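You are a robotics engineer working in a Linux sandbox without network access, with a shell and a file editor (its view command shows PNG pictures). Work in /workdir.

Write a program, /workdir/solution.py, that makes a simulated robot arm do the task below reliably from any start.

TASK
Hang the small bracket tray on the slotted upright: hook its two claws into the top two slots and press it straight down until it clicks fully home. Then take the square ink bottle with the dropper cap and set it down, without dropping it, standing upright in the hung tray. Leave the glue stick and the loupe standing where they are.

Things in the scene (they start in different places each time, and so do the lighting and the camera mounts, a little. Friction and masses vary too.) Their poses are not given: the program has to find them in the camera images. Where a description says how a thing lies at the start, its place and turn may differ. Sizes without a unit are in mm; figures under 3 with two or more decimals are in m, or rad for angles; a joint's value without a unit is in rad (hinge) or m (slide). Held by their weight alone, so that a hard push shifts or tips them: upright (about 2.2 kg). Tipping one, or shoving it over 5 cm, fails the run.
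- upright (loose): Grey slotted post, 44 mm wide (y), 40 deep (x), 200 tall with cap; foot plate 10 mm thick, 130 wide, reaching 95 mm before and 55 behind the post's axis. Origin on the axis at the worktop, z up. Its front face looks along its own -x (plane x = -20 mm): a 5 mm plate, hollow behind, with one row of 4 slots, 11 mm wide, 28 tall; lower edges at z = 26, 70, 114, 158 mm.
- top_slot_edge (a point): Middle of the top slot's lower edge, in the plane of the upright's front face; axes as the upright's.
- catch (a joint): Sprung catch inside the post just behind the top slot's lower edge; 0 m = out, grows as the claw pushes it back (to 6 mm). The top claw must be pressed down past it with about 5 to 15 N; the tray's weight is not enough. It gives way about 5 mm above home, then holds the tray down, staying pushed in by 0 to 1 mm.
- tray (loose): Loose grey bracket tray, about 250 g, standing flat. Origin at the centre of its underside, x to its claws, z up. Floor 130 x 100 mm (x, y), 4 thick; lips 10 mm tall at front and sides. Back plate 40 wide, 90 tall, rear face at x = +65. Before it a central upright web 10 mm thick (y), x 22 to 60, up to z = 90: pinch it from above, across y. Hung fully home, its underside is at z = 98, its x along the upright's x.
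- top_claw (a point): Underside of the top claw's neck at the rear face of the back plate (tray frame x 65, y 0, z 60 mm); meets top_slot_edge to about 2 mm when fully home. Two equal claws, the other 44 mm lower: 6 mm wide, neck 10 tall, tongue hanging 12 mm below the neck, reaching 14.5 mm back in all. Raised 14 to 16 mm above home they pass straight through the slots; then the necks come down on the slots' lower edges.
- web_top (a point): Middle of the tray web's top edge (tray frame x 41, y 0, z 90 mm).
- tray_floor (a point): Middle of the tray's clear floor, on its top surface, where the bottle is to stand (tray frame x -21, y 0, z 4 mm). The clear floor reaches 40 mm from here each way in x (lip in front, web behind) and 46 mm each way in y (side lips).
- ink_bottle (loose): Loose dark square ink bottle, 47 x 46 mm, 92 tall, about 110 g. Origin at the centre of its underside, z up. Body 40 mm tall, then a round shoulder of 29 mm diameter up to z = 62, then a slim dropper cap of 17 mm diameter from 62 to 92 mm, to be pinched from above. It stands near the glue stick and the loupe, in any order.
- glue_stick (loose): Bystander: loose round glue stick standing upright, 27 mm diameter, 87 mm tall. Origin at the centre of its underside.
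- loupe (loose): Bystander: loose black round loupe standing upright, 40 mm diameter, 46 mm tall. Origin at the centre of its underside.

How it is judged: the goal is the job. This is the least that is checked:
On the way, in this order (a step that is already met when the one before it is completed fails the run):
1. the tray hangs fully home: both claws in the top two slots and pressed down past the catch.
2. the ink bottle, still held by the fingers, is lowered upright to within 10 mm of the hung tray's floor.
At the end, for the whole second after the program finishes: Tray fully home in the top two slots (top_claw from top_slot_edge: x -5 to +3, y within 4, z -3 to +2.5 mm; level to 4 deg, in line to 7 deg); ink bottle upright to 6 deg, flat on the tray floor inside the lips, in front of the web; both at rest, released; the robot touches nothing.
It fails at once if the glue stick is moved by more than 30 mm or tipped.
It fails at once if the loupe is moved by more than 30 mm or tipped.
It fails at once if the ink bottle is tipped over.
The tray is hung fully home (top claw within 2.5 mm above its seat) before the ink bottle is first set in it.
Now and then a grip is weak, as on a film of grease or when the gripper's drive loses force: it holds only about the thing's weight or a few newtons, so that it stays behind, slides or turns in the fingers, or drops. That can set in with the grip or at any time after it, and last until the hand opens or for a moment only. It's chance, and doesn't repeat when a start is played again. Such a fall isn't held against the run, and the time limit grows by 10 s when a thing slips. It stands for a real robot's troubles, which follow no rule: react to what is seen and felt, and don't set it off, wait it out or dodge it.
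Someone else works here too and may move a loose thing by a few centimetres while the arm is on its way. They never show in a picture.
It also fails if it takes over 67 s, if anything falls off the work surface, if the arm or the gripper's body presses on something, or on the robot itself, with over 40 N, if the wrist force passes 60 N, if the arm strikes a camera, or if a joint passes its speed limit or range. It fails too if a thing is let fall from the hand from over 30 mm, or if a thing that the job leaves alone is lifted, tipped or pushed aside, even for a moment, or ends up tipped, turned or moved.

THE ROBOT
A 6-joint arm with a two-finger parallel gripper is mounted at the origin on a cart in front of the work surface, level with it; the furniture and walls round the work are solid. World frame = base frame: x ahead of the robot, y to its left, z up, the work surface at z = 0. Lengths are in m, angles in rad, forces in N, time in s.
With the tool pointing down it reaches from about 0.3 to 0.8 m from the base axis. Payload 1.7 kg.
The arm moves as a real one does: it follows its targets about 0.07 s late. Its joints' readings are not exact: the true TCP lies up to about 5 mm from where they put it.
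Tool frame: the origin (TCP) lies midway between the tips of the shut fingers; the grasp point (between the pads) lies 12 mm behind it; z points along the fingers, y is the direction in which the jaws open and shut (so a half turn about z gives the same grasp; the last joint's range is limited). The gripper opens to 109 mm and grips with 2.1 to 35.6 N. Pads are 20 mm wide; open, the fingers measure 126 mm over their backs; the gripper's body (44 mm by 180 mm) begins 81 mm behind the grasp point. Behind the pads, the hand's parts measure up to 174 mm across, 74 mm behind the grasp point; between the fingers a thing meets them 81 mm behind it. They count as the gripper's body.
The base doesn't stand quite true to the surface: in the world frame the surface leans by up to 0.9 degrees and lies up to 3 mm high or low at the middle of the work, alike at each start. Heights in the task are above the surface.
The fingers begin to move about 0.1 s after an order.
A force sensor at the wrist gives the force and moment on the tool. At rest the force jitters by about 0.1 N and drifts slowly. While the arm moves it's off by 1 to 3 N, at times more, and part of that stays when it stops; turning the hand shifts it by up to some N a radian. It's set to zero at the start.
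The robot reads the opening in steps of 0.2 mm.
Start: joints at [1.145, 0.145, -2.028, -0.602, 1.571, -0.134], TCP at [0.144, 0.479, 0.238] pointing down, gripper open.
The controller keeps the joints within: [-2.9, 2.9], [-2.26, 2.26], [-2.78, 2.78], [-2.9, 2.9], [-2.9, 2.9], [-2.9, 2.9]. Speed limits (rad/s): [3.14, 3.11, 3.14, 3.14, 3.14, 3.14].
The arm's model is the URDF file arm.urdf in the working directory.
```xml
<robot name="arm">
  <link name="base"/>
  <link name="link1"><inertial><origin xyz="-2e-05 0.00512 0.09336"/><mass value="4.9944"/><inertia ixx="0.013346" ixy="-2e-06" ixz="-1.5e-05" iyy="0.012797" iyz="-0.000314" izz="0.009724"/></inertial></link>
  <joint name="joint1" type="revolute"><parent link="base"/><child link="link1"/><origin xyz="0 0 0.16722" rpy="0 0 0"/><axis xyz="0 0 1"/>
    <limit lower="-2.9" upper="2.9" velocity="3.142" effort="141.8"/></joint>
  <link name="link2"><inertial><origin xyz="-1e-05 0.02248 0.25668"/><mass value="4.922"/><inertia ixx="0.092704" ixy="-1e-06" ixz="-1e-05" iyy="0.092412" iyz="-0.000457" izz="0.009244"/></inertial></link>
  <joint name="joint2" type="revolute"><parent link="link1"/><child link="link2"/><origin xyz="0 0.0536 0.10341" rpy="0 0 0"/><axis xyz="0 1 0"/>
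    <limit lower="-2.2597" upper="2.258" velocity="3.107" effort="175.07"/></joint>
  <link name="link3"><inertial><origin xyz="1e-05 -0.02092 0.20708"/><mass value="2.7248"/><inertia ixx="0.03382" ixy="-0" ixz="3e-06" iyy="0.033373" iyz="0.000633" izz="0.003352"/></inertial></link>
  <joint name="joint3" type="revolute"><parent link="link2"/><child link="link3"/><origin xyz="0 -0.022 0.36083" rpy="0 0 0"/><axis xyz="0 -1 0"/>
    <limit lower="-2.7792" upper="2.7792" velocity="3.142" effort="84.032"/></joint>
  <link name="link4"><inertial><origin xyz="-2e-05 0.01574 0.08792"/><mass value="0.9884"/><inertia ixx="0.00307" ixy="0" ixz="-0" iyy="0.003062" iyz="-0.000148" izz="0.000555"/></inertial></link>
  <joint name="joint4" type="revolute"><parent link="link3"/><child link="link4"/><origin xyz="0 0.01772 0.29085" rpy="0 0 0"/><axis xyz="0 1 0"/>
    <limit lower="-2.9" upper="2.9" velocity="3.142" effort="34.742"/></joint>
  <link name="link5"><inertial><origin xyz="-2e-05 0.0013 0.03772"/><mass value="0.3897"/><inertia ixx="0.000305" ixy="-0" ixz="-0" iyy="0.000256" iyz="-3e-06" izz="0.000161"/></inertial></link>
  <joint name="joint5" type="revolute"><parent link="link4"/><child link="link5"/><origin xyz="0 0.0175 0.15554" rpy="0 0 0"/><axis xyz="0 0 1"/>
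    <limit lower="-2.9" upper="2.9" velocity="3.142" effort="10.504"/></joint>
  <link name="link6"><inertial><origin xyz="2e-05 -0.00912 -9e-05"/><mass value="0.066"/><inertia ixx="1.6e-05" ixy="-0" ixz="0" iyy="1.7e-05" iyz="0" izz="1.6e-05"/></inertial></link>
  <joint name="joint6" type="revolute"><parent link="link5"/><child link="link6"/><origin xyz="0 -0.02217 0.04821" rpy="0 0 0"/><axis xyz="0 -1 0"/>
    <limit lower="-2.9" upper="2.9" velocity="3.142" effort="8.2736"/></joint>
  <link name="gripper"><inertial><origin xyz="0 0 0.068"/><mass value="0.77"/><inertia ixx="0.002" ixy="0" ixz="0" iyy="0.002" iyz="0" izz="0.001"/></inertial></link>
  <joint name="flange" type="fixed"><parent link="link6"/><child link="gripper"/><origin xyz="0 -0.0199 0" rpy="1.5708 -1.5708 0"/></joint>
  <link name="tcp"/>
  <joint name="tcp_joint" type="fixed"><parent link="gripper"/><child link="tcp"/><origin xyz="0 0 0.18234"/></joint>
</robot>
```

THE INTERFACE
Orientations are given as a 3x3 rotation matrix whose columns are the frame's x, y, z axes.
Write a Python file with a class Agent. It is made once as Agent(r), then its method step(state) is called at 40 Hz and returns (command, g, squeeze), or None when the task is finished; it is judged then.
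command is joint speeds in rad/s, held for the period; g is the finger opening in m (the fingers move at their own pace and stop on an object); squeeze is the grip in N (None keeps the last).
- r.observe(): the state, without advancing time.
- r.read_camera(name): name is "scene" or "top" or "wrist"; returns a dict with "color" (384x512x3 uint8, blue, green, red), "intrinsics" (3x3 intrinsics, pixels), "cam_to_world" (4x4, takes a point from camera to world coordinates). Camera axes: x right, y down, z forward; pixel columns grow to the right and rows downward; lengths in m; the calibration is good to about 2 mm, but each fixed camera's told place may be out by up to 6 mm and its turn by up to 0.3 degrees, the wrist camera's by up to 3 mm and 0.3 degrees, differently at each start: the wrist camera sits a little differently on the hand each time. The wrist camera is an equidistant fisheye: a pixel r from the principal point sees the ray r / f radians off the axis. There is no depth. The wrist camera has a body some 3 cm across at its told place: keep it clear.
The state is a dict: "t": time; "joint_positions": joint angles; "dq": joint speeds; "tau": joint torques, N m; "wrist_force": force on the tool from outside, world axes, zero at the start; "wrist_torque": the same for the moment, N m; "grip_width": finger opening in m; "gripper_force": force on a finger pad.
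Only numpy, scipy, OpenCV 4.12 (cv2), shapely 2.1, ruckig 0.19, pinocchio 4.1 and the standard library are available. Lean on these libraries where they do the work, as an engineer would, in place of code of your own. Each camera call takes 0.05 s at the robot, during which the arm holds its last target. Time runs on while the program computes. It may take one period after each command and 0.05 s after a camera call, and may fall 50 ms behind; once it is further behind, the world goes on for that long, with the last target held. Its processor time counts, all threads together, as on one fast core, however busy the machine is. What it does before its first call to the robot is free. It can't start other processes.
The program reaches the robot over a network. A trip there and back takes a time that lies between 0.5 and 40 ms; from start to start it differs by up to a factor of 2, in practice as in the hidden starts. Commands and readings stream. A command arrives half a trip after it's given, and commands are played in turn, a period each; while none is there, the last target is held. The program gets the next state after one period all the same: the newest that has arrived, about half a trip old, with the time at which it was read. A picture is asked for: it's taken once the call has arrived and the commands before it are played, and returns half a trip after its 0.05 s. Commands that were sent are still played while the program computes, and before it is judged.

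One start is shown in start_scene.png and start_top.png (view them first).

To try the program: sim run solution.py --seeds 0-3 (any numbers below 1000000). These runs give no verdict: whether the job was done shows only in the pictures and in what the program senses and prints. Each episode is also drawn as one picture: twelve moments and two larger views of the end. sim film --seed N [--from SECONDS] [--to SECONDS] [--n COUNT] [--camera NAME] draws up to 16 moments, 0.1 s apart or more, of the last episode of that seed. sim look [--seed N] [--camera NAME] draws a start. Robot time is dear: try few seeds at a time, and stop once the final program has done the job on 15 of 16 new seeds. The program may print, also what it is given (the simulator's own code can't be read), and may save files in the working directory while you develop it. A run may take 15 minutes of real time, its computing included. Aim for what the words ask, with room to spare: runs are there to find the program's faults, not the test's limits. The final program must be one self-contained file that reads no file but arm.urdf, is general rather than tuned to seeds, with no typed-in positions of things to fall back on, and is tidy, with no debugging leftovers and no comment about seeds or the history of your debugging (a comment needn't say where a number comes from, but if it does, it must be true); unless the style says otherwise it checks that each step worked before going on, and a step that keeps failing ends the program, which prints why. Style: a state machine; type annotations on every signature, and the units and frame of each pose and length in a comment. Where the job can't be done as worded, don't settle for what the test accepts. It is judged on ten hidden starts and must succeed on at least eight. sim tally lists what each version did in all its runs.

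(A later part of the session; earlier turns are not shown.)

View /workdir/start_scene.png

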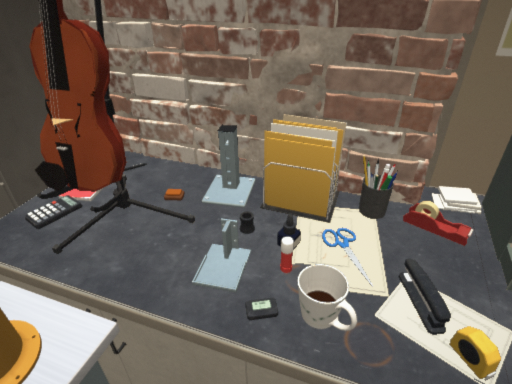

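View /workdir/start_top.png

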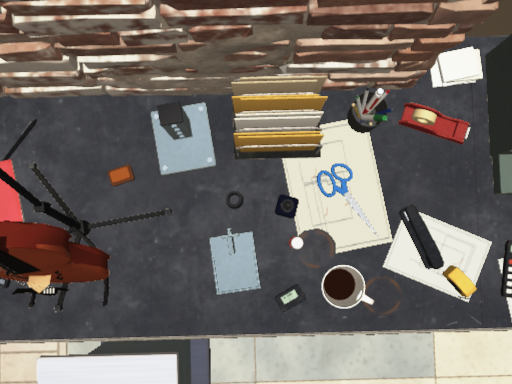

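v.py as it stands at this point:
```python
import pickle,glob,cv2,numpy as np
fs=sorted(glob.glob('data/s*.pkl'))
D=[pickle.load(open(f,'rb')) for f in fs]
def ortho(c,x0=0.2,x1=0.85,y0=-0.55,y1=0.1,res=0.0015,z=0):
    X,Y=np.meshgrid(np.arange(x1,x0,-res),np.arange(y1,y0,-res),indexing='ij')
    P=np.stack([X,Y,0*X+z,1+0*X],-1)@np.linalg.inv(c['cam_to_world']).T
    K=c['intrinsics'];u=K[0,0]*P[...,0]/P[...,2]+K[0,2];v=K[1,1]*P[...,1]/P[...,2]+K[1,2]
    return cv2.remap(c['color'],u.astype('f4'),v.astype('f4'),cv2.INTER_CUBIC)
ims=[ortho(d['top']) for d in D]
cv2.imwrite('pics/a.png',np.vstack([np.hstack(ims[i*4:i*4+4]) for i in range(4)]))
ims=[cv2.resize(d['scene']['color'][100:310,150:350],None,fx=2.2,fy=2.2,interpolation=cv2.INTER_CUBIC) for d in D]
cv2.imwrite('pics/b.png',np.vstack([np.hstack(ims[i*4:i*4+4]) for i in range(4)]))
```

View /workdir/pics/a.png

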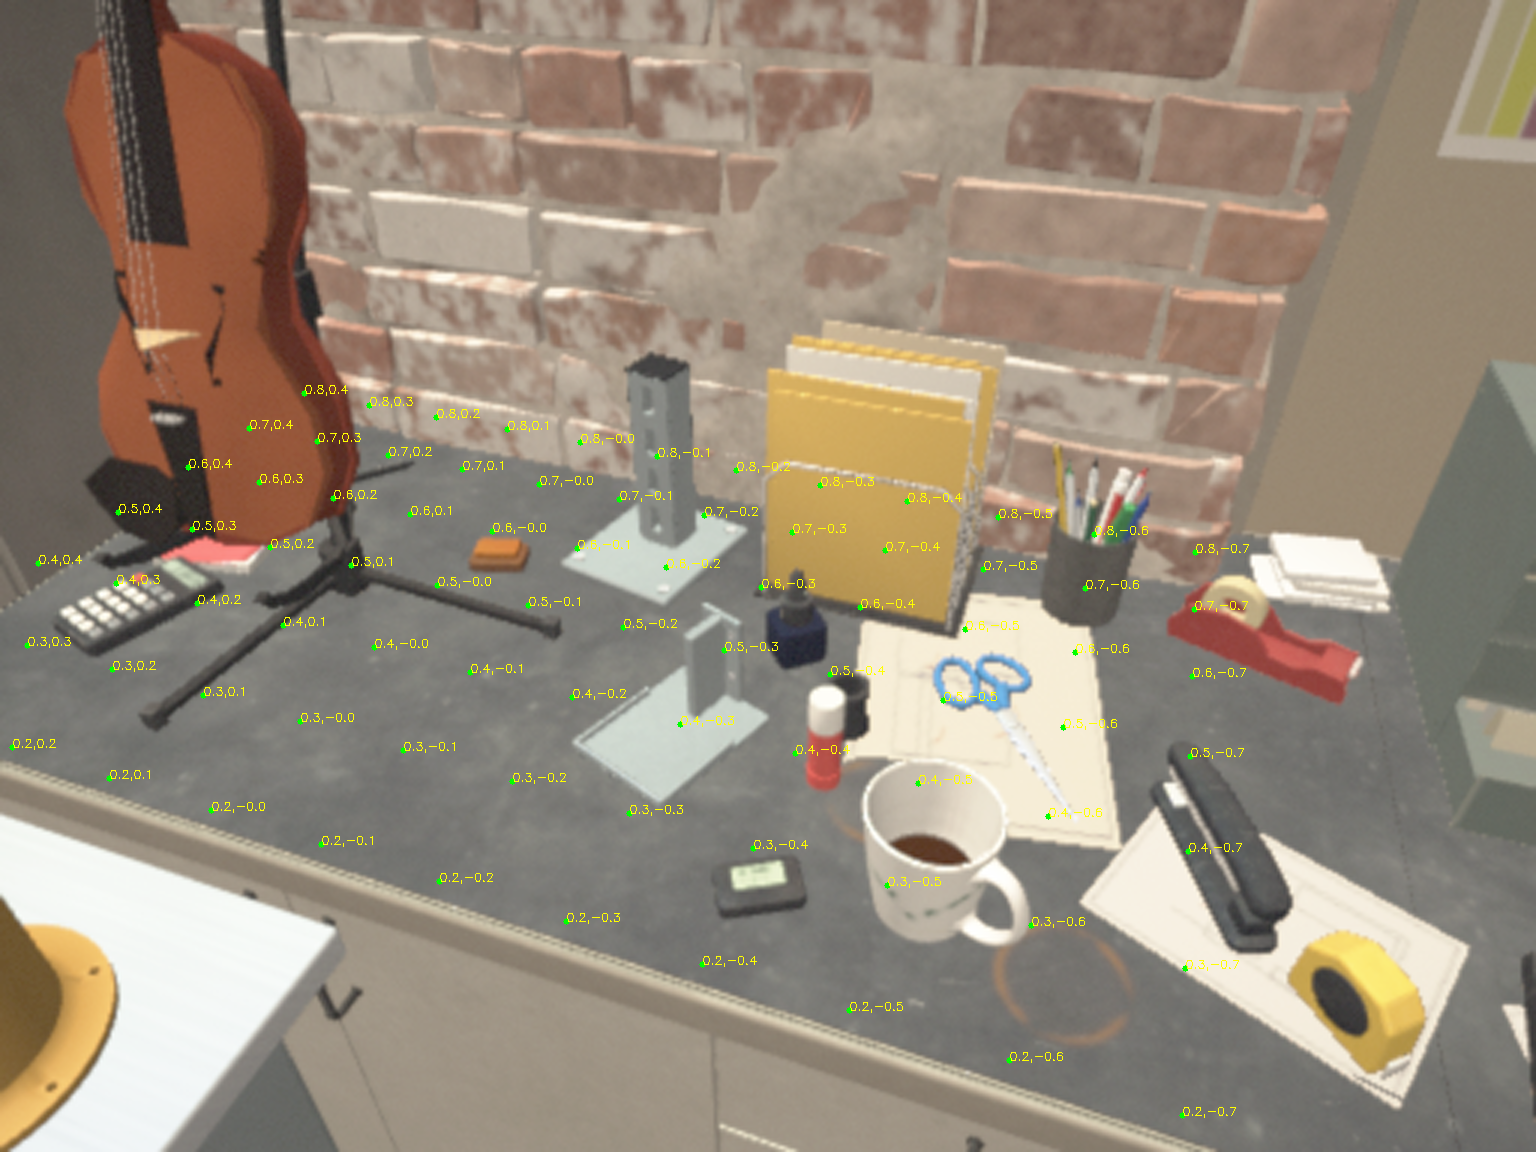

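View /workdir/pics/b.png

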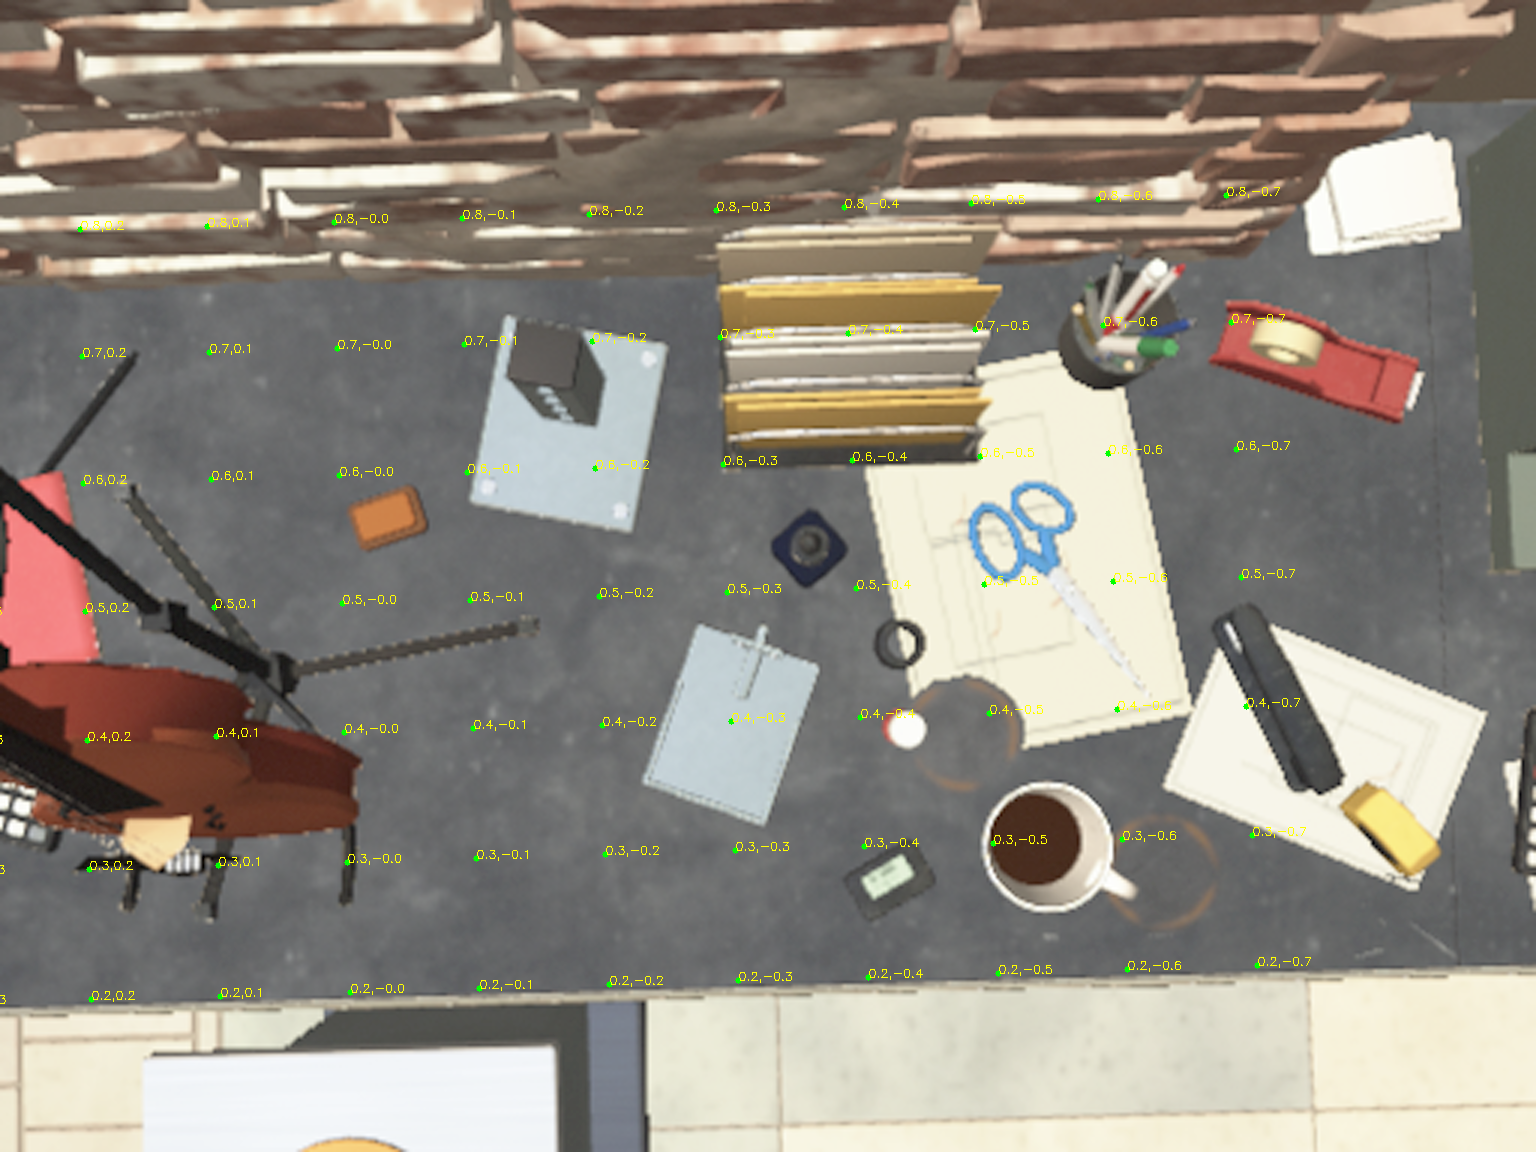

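```bash
cd /workdir; cat > tri.py <<'E'
import pickle,glob,cv2,numpy as np, pinocchio as pin
np.set_printoptions(precision=4,suppress=True)
fs=sorted(glob.glob('data/s*.pkl'))
d=pickle.load(open(fs[2],'rb'))
def ray(c,p):
    K=c['intrinsics'];p=(np.array(p)-1)/3;v=c['cam_to_world'][:3,:3]@np.r_[(p-K[:2,2])/K[0,0],1];return c['cam_to_world'][:3,3],v/np.linalg.norm(v)
def tri(a,b):
    o1,v1=ray(d['scene'],a);o2,v2=ray(d['top'],b)
    t=np.linalg.lstsq(np.c_[v1,-v2],o2-o1,rcond=None)[0];return o1+t[0]*v1,o2+t[1]*v2
for n,a,b in[('bridge',(165,338),(158,845)),('fb end',(187,245),(158,803)),('tail',(165,418),(190,862)),('fork',(262,598),(347,898)),('fork2',(105,560),(130,905)),('foldL',(768,372),(724,398)),('foldR',(972,400),(992,400)),('mug',(935,815),(1047,847)),('foldback',(825,322),(718,240))]: print(n,*tri(a,b))
m=pin.buildModelFromUrdf('arm.urdf');dd=m.createData()
for f in fs[:4]:
    d=pickle.load(open(f,'rb'))
    pin.framesForwardKinematics(m,dd,d['state']['joint_positions']);T=dd.oMf[m.getFrameId('tcp')].homogeneous
    print(np.linalg.inv(T)@d['wrist']['cam_to_world'])
print(T)
E
python3 tri.py
```

```text
bridge [0.3409 0.0438 0.3162] [0.3425 0.0423 0.3156]
fb end [0.368  0.0262 0.3742] [0.3711 0.0229 0.3729]
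tail [0.3203 0.0465 0.2642] [0.3269 0.0399 0.2616]
fork [ 0.2839 -0.0276  0.1488] [ 0.2886 -0.0329  0.147 ]
fork2 [0.285  0.1212 0.1473] [0.2881 0.1184 0.146 ]
foldL [ 0.6171 -0.3015  0.2204] [ 0.6188 -0.3063  0.2206]
foldR [ 0.6104 -0.4785  0.226 ] [ 0.6113 -0.483   0.2267]
mug [ 0.3026 -0.5256  0.0812] [ 0.3035 -0.5295  0.0817]
foldback [ 0.7282 -0.3196  0.2244] [ 0.7239 -0.3054  0.2237]
[[ 0.0008 -0.97   -0.243   0.0672]
 [ 1.      0.0012 -0.0013  0.0136]
 [ 0.0015 -0.243   0.97   -0.1621]
 [ 0.      0.      0.      1.    ]]
[[ 0.0008 -0.97   -0.243   0.0672]
 [ 1.      0.0011 -0.0013  0.0136]
 [ 0.0015 -0.243   0.97   -0.1621]
 [ 0.      0.      0.      1.    ]]
[[ 0.0008 -0.97   -0.243   0.0672]
 [ 1.      0.0012 -0.0013  0.0136]
 [ 0.0015 -0.243   0.97   -0.1621]
 [ 0.      0.      0.      1.    ]]
[[ 0.0008 -0.97   -0.243   0.0672]
 [ 1.      0.0011 -0.0012  0.0136]
 [ 0.0015 -0.2429  0.97   -0.1621]
 [ 0.      0.      0.      1.    ]]
[[ 0.2877  0.9577 -0.0009  0.1436]
 [ 0.9577 -0.2877 -0.0018  0.4785]
 [-0.002  -0.0003 -1.      0.2377]
 [ 0.      0.      0.      1.    ]]
```

```bash
cd /workdir; cat > base.py <<'E'
import numpy as np, cv2, pinocchio as pin, pickle
from ruckig import Ruckig, InputParameter, Trajectory
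from scipy.spatial.transform import Rotation as Rot
cv2.setNumThreads(1)
DT=0.025
M=pin.buildModelFromUrdf('arm.urdf');MD=M.createData();F=M.getFrameId('tcp')
def fk(q):
    pin.framesForwardKinematics(M,MD,q);return MD.oMf[F].homogeneous.copy()
def ik(T,q):
    q=q.copy()
    for _ in range(30):
        C=fk(q);e=np.r_[T[:3,3]-C[:3,3],pin.log3(T[:3,:3]@C[:3,:3].T)]
        if np.abs(e).max()<1e-6:break
        J=pin.computeFrameJacobian(M,MD,q,F,pin.LOCAL_WORLD_ALIGNED)
        d=np.linalg.solve(J.T@J+1e-6*np.eye(6),J.T@e);q+=d*min(1,.4/np.abs(d).max())
    return q
def pose(x,y,z,yaw=0):
    T=np.eye(4);T[:3,:3]=Rot.from_euler('z',yaw).as_matrix();T[:3,3]=x,y,z;return T
DOWN=np.diag([1.,-1,-1,1])
def proj(c,P,fish=False):
    T=c['cam_to_world'];K=c['intrinsics'];P=(P-T[:3,3])@T[:3,:3]
    if not fish:return P[...,:2]/P[...,2:]*K[0,0]+K[:2,2]
    r=np.hypot(P[...,0],P[...,1])+1e-12
    return P[...,:2]*(np.arctan2(r,P[...,2])/r*K[0,0])[...,None]+K[:2,2]
def findrect(c,L,W,z):
    res=.0025;xs=np.arange(.2,.8,res);ys=np.arange(-.6,.1,res)
    X,Y=np.meshgrid(xs,ys);uv=proj(c,np.stack([X,Y,0*X+z],-1)).astype('f4')
    g=np.log(cv2.remap(c['color'],uv,None,cv2.INTER_LINEAR)[...,0].astype('f4')+10)
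    gx=cv2.Sobel(g,cv2.CV_32F,1,0);gy=cv2.Sobel(g,cv2.CV_32F,0,1);n=np.hypot(gx,gy)+.5;gx/=n;gy/=n
    best=(-1,)
    for a in np.radians(np.arange(-45,46,3)):
        k=np.zeros((91,91),'f4');R=pose(0,0,0,a)[:2,:2]
        p=np.array([[1,1],[1,-1],[-1,-1],[-1,1]])*[L/2,W/2]@R.T/res+45
        cv2.fillConvexPoly(k,np.round(p*16).astype('i4'),1,shift=4)
        kx=cv2.Sobel(k,cv2.CV_32F,1,0);ky=cv2.Sobel(k,cv2.CV_32F,0,1)
        s=(cv2.filter2D(gx,-1,kx)+cv2.filter2D(gy,-1,ky))/np.hypot(kx,ky).sum()
        _,v,_,l=cv2.minMaxLoc(s)
        if v>best[0]:best=(v,xs[l[0]],ys[l[1]],a)
    return best
class Base:
    def __init__(s,r):
        s.r=r;s.gen=None;s.g=.109;s.sq=30;s.shots=[];s.log=[]
    def step(s,st):
        s.st=st
        if s.gen is None:s.q=st['joint_positions'].copy();s.gen=s.run()
        s.log.append((st,s.q.copy()))
        q=next(s.gen,None)
        if q is None:
            import time;pickle.dump((s.shots,s.log),open(f'data/{s.name}.pkl','wb'));return None
        v=(q-s.q)/DT;s.q=q;return v,s.g,s.sq
    def wait(s,t):
        for _ in range(int(t/DT)):yield s.q
    def prof(s,v,a):
        i=InputParameter(1);i.target_position=[1.];i.max_velocity=[v];i.max_acceleration=[a];i.max_jerk=[a*8];t=Trajectory(1);Ruckig(1).calculate(i,t)
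        return [t.at_time(min(k*DT,t.duration))[0][0] for k in range(1,int(t.duration/DT)+2)]
    def mj(s,q1):
        q0=s.q.copy();d=np.abs(q1-q0).max()
        for u in s.prof(1.5/d,3/d):yield q0+u*(q1-q0)
    def ml(s,T,v=.25,stop=None):
        A=fk(s.q);w=pin.log3(T[:3,:3]@A[:3,:3].T);d=max(np.linalg.norm(T[:3,3]-A[:3,3]),.25*np.linalg.norm(w),1e-5)
        for u in s.prof(v/d,.8/d):
            if stop and stop():return
            B=np.eye(4);B[:3,:3]=pin.exp3(u*w)@A[:3,:3];B[:3,3]=A[:3,3]+u*(T[:3,3]-A[:3,3]);yield ik(B,s.q)
    def shot(s,tag):
        yield from s.wait(.3)
        d={n:s.r.read_camera(n) for n in('wrist','scene','top')};d['state']=s.st;d['tag']=tag;d['q']=s.q.copy();s.shots.append(d)
        print(tag,round(s.st['t'],2),s.st['wrist_force'].round(2),s.st['wrist_torque'].round(3),s.st['grip_width'],s.st['gripper_force'],((fk(s.st['joint_positions'])-fk(s.q))[:3,3]*1e3).round(2))
E
cat > t1.py <<'E'
from base import *
import glob,time
for f in sorted(glob.glob('data/s*.pkl')):
    d=pickle.load(open(f,'rb'));t=time.time()
    print(np.round(findrect(d['top'],.15,.13,.01),3),np.round(findrect(d['top'],.13,.1,.006),3),time.time()-t)
q=d['state']['joint_positions'];q2=ik(pose(.22*np.cos(1.28),.22*np.sin(1.28),.35,1.28)@DOWN,q);print(q2)
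E
python3 t1.py
```

```text
[ 0.571  0.645 -0.188  0.157] [ 0.695  0.388 -0.3   -0.157] 0.35904860496520996
[ 0.576  0.663 -0.195 -0.262] [ 0.676  0.45  -0.255  0.052] 0.3515911102294922
[ 0.629  0.635 -0.18  -0.209] [ 0.736  0.398 -0.3   -0.367] 0.3703608512878418
[ 0.637  0.613 -0.21   0.   ] [ 0.694  0.35  -0.273 -0.314] 0.3650381565093994
[ 0.544  0.628 -0.175 -0.105] [ 0.699  0.413 -0.285 -0.367] 0.35599422454833984
[ 0.674  0.59  -0.183 -0.209] [ 0.724  0.398 -0.25  -0.314] 0.3474617004394531
[ 0.645  0.618 -0.19  -0.157] [ 0.652  0.383 -0.233  0.157] 0.3474235534667969
[ 0.583  0.62  -0.195 -0.052] [ 0.652  0.453 -0.24  -0.209] 0.3501889705657959
[ 0.634  0.638 -0.178  0.105] [ 0.617  0.443 -0.233  0.209] 0.34112024307250977
[ 0.628  0.61  -0.173  0.105] [ 0.688  0.343 -0.285 -0.157] 0.3391141891479492
[ 0.636  0.59  -0.2   -0.157] [ 0.685  0.335 -0.293  0.157] 0.3386814594268799
[ 0.539  0.638 -0.178 -0.262] [ 0.742  0.35  -0.265 -0.314] 0.34094810485839844
[ 0.691  0.578 -0.163 -0.157] [ 0.75   0.363 -0.325 -0.314] 0.3431253433227539
[ 0.606  0.648 -0.16  -0.157] [ 0.701  0.413 -0.275 -0.419] 0.3392791748046875
[ 0.606  0.635 -0.168  0.157] [ 0.68   0.418 -0.253  0.052] 0.3550703525543213
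[ 0.579  0.638 -0.168 -0.209] [ 0.652  0.423 -0.325 -0.157] 0.355999231338501
[ 0.97139659 -0.87124009 -2.19383988  0.24819542  1.57079283 -0.30860708]
```

```bash
cd /workdir; cat > survey.py <<'E'
exec(open('base.py').read())
class Agent(Base):
    name='survey0'
    def run(s):
        c=s.r.read_camera('top')
        U=findrect(c,.15,.13,.01);T=findrect(c,.13,.1,.006)
        U=pose(U[1],U[2],0,U[3])@pose(.02,0,0);T=pose(T[1],T[2],0,T[3])
        a=1.28;q=ik(pose(.22*np.cos(a),.22*np.sin(a),.35,a)@DOWN,s.q)
        yield from s.mj(q)
        for da in(1.0,1.3,1.6,1.95):
            q2=q.copy();q2[0]-=da;yield from s.mj(q2);yield from s.shot(f'swing')
        yield from s.ml(T@pose(-.06,0,.20)@DOWN);yield from s.shot('trayfar')
        s.g=.05
        yield from s.ml(T@pose(-.02,0,.12)@DOWN);yield from s.shot('traymid')
        yield from s.ml(T@pose(.038,0,.11)@DOWN);yield from s.shot('traypre')
        yield from s.ml(T@pose(.038,0,.16)@DOWN)
        yield from s.ml(pose(.47,-.42,.16,-.5)@DOWN);yield from s.shot('bot1')
        yield from s.ml(pose(.51,-.42,.12,-1.2)@DOWN);yield from s.shot('bot2')
        yield from s.ml(pose(.45,-.38,.20,-.5)@DOWN)
        yield from s.ml(U@pose(-.18,0,.20)@DOWN);yield from s.shot('up1')
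        yield from s.ml(U@pose(-.13,0,.18)@DOWN);yield from s.shot('up2')
        yield from s.ml(U@pose(-.08,0,.18)@DOWN,.1);yield from s.shot('up3')
E
sim run survey.py --seeds 0; cat > sheet.py <<'E'
import pickle,sys,cv2,numpy as np
S,_=pickle.load(open(f'data/{sys.argv[1]}.pkl','rb'))
cam=sys.argv[2] if len(sys.argv)>2 else 'wrist'
ims=[cv2.putText(d[cam]['color'].copy(),d['tag'],(5,20),0,.6,(0,255,0)) for d in S]
while len(ims)%3:ims.append(ims[0]*0)
cv2.imwrite('pics/a.png',np.vstack([np.hstack(ims[i:i+3]) for i in range(0,len(ims),3)]))
E
python3 sheet.py survey0; ls pics
```

View /workdir/pics/a.png

```text
seed 0: ran (21.83 s, 0.32 s of it while the program computed)
  peaks (forces smoothed over 0.04 s; joint_speed as a share of its limit): {'wrist_N': 1.01, 'joint_speed': 0.5}
  printed:
    swing 3.27 [ 1.7  -0.99  0.05] [-0.051 -0.058  0.006] 0.108735 0.0 [ 0.39 -0.29  0.78]
    swing 4.47 [ 1.56 -1.63 -0.31] [-0.062 -0.056 -0.005] 0.108735 0.0 [0.05 0.04 0.38]
    swing 5.67 [ 1.62 -2.33  0.22] [-0.074 -0.055 -0.05 ] 0.108735 0.0 [-0.02 -0.24  0.39]
    swing 6.92 [ 1.32 -2.7  -0.2 ] [-0.109 -0.041 -0.035] 0.108735 0.0 [0.09 0.01 0.4 ]
    trayfar 8.97 [ 1.63 -2.09  0.11] [-0.059 -0.044 -0.015] 0.108735 0.0 [-0.23  0.01 -0.29]
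    traymid 10.22 [ 1.44 -1.56  0.18] [-0.055 -0.039 -0.017] 0.049995 0.0 [ 0.71 -0.29  0.85]
    traypre 11.35 [ 1.4  -1.67 -0.14] [-0.051 -0.051 -0.004] 0.049995 0.0 [ 1.14 -0.42  1.38]
    bot1 13.55 [ 1.34 -2.78 -0.01] [-0.083 -0.03  -0.028] 0.049995 0.0 [-0.2  -0.96  0.46]
    bot2 15.13 [ 0.38 -3.69  0.12] [-0.132 -0.002 -0.023] 0.049995 0.0 [ 0.04 -0.39  1.43]
    up1 18.08 [ 1.74 -2.23 -0.13] [-0.072 -0.047 -0.031] 0.049995 0.0 [0.39 0.23 1.03]
    up2 19.18 [ 1.39 -2.46  0.24] [-0.085 -0.043 -0.038] 0.049995 0.0 [ 0.31 -0.4  -0.18]
    up3 20.38 [ 1.68 -2.14  0.11] [-0.075 -0.049 -0.031] 0.049995 0.0 [ 1.1  -0.37  2.36]
seed 0 drawn, picture: /workdir/pics/film_17_0.png
1 run
a.png
b.png
film_17_0.png
look_1.png
look_2.png
look_3.png
look_4.png
```

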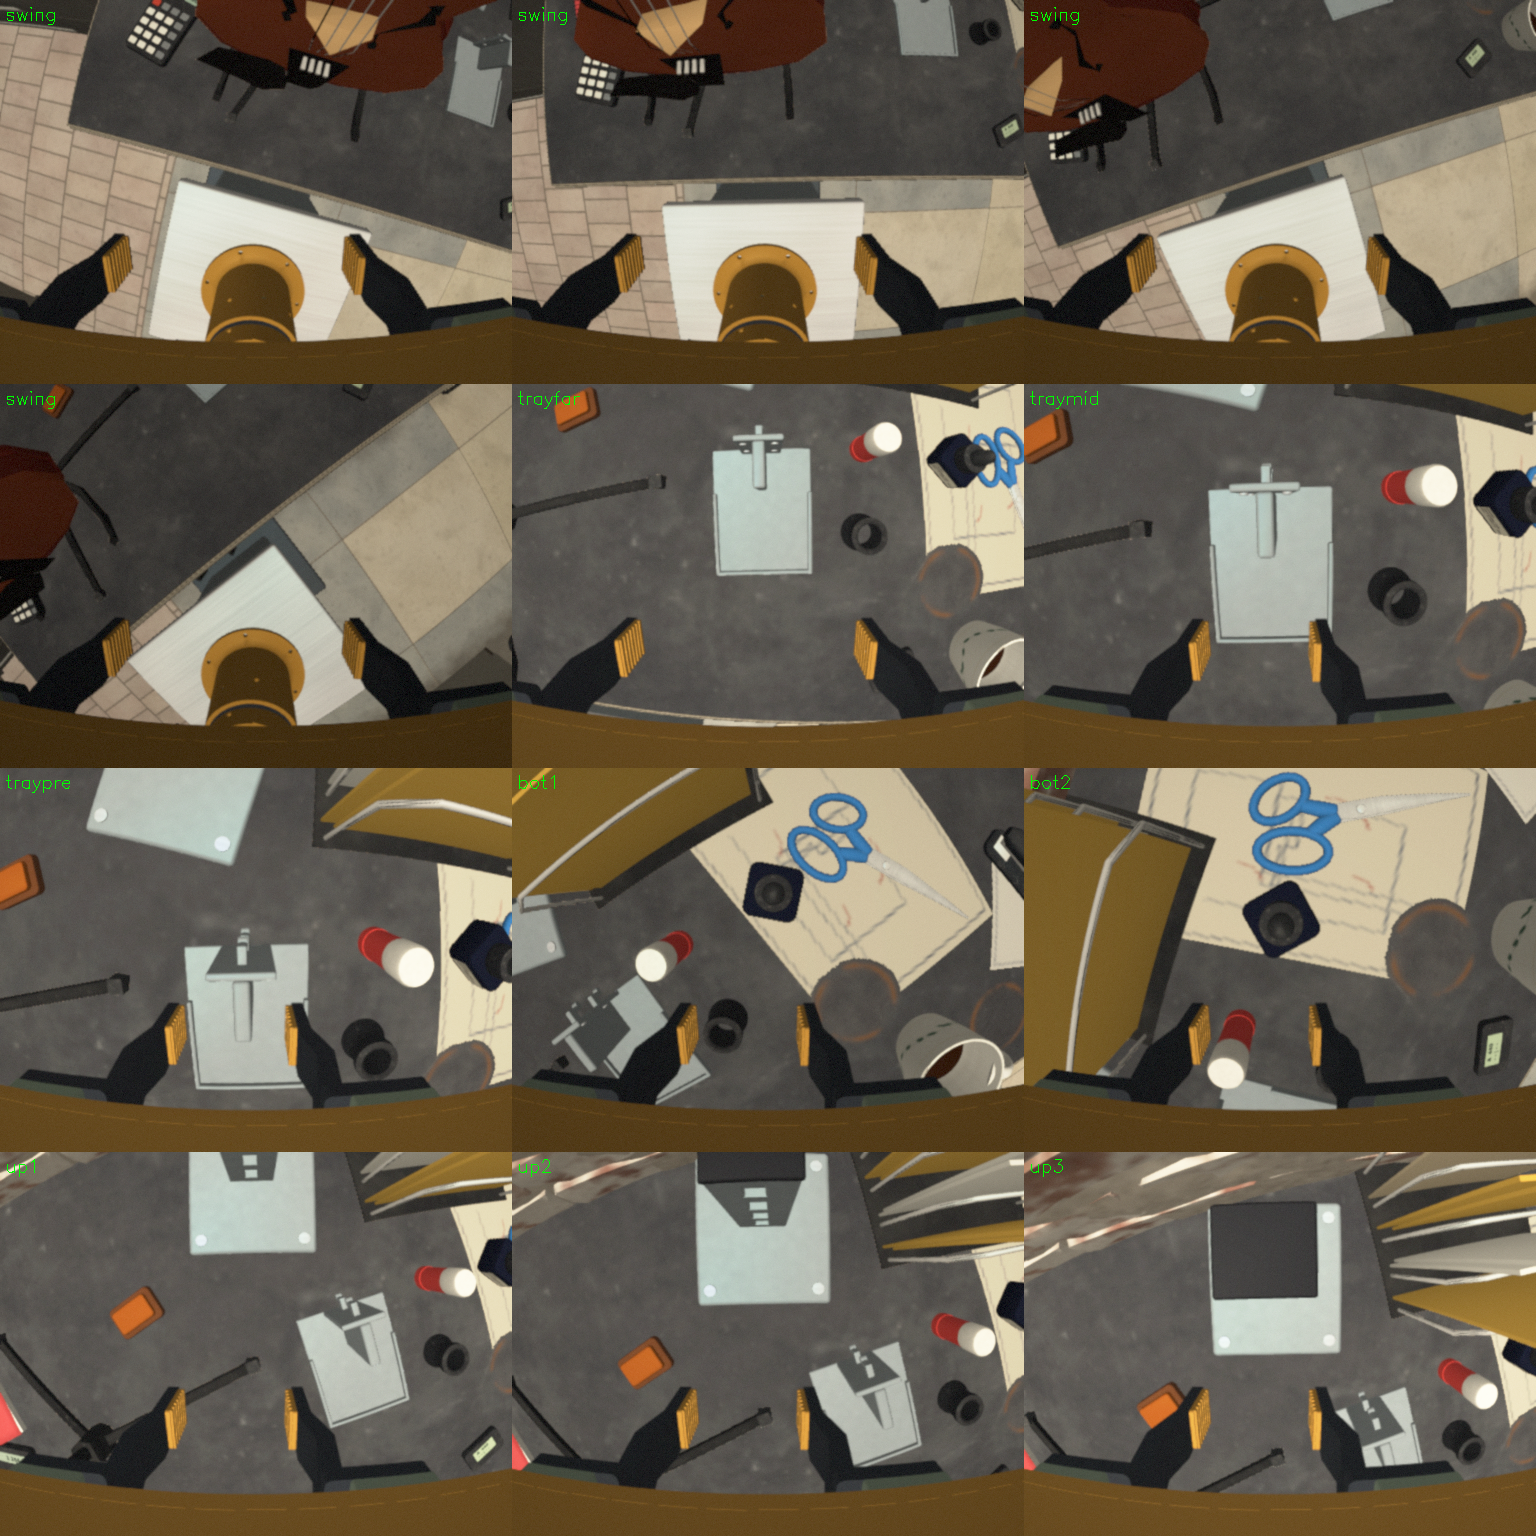

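View /workdir/pics/film_17_0.png

```bash
cd /workdir; python3 - <<'E'
import pickle,cv2,numpy as np
S,L=pickle.load(open('data/survey0.pkl','rb'))
ims=[np.hstack([cv2.resize(S[i][c]['color'],None,fx=1.7,fy=1.7,interpolation=cv2.INTER_CUBIC) for c in('scene','top')]) for i in (1,11)]
cv2.imwrite('pics/b.png',np.vstack(ims))
E
```

View /workdir/pics/b.png

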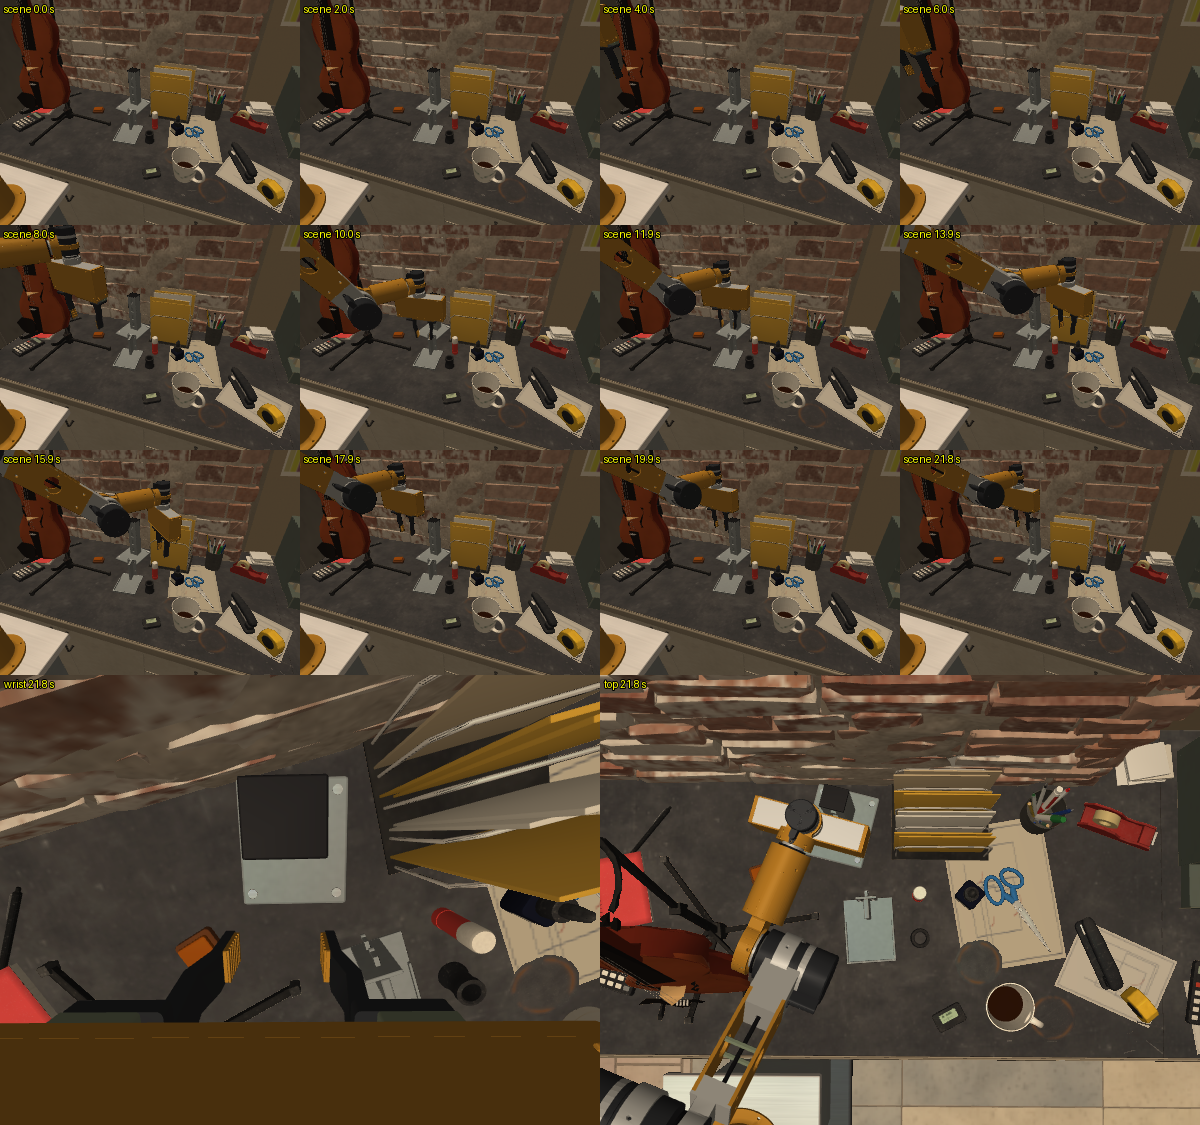

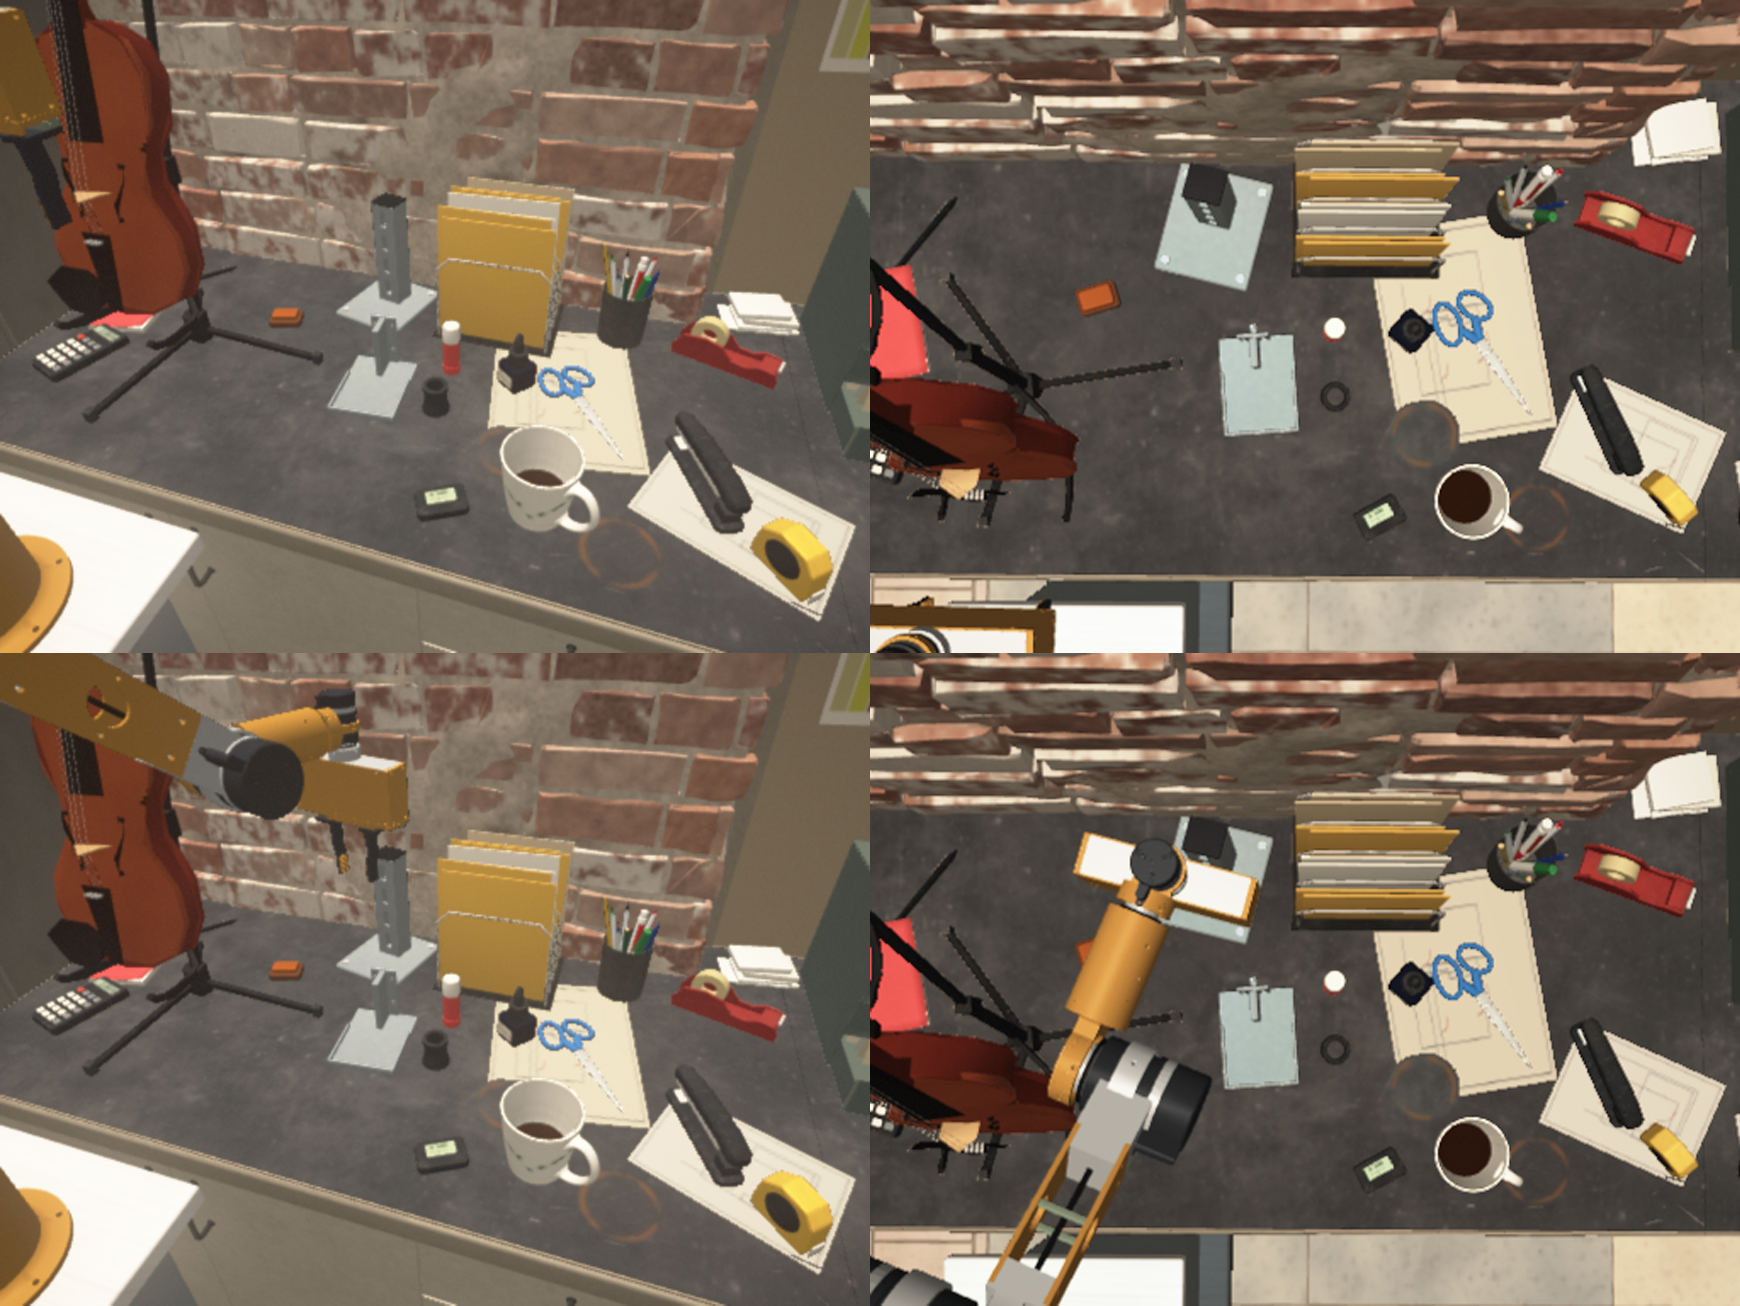

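```bash
cd /workdir; cat > hull.py <<'E'
from base import *
import glob
S,L=pickle.load(open('data/survey0.pkl','rb'))
D=[pickle.load(open(f,'rb')) for f in sorted(glob.glob('data/s1*.pkl'))]
xs=np.arange(.28,.55,.005);ys=np.arange(-.13,.03,.005);zs=np.arange(.14,.6,.02)
P=np.stack(np.meshgrid(xs,ys,zs,indexing='ij'),-1);vote=np.zeros(P.shape[:3]);
for n in('scene','top'):
  v=np.zeros(P.shape[:3])
  for d in D:
    c=d[n];im=c['color'].astype(float);m=((im[...,2]>1.75*im[...,1])&(im[...,2]>35))|(im.max(2)<22)
    m=cv2.morphologyEx(m.astype('u1'),cv2.MORPH_CLOSE,np.ones((9,9)))
    uv=np.round(proj(c,P)).astype(int);ok=(uv[...,0]>=0)&(uv[...,1]>=0)
    v+=np.where(ok,m[uv[...,1].clip(0,383),uv[...,0].clip(0,511)],1)
  vote+=v>8
H=P[vote==2];np.save('hull.npy',H)
for z in zs:
    h=H[np.abs(H[:,2]-z)<1e-3]
    if len(h):
        az=np.arctan2(h[:,1],h[:,0]);k=az.argmin();print(round(z,2),h[k].round(3),np.degrees(az[k]).round(1),h[:,0].min().round(3),h[:,0].max().round(3))
d=S[11];q=d['state']['joint_positions'];fk(q)
im=cv2.resize(d['top']['color'],None,fx=3,fy=3,interpolation=cv2.INTER_CUBIC)
for j in(3,4,5):
    T=MD.oMi[j].homogeneous
    for y in np.arange(-.1,.061,.02):
      for z in np.arange(-.05,.3 if j==3 else .16 if j==4 else -1,.05):
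        p=proj(d['top'],(T@[0,y,z,1])[:3])*3+1;cv2.circle(im,tuple(p.astype(int)),3 if abs(y)>1e-6 else 5,(0,255,0) if j==3 else (255,0,255),-1)
cv2.imwrite('pics/b.png',im[300:,:800])
E
python3 hull.py
```

View /workdir/pics/b.png

```text
0.14 [0.4   0.005 0.14 ] 0.7 0.355 0.45
0.16 [ 0.385 -0.025  0.16 ] -3.7 0.33 0.45
0.18 [ 0.36  -0.045  0.18 ] -7.1 0.335 0.455
0.2 [ 0.34 -0.05  0.2 ] -8.4 0.335 0.46
0.22 [ 0.345 -0.055  0.22 ] -9.1 0.325 0.46
0.24 [ 0.35 -0.06  0.24] -9.7 0.325 0.465
0.26 [ 0.35  -0.065  0.26 ] -10.5 0.325 0.465
0.28 [ 0.355 -0.07   0.28 ] -11.2 0.325 0.465
0.3 [ 0.36  -0.075  0.3  ] -11.8 0.33 0.465
0.32 [ 0.35  -0.075  0.32 ] -12.1 0.33 0.455
0.34 [ 0.35 -0.08  0.34] -12.9 0.335 0.445
0.36 [ 0.35 -0.08  0.36] -12.9 0.335 0.475
0.38 [ 0.355 -0.075  0.38 ] -11.9 0.335 0.485
0.4 [ 0.355 -0.085  0.4  ] -13.5 0.34 0.49
0.42 [ 0.355 -0.095  0.42 ] -15.0 0.34 0.495
0.44 [ 0.36  -0.095  0.44 ] -14.8 0.33 0.495
0.46 [ 0.36 -0.1   0.46] -15.5 0.345 0.495
0.48 [ 0.36  -0.095  0.48 ] -14.8 0.345 0.46
0.5 [ 0.36 -0.07  0.5 ] -11.0 0.34 0.415
0.52 [ 0.51 -0.13  0.52] -14.3 0.35 0.54
0.54 [ 0.365 -0.125  0.54 ] -18.9 0.35 0.54
0.56 [ 0.365 -0.13   0.56 ] -19.6 0.355 0.535
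0.58 [ 0.37 -0.13  0.58] -19.4 0.28 0.545
```

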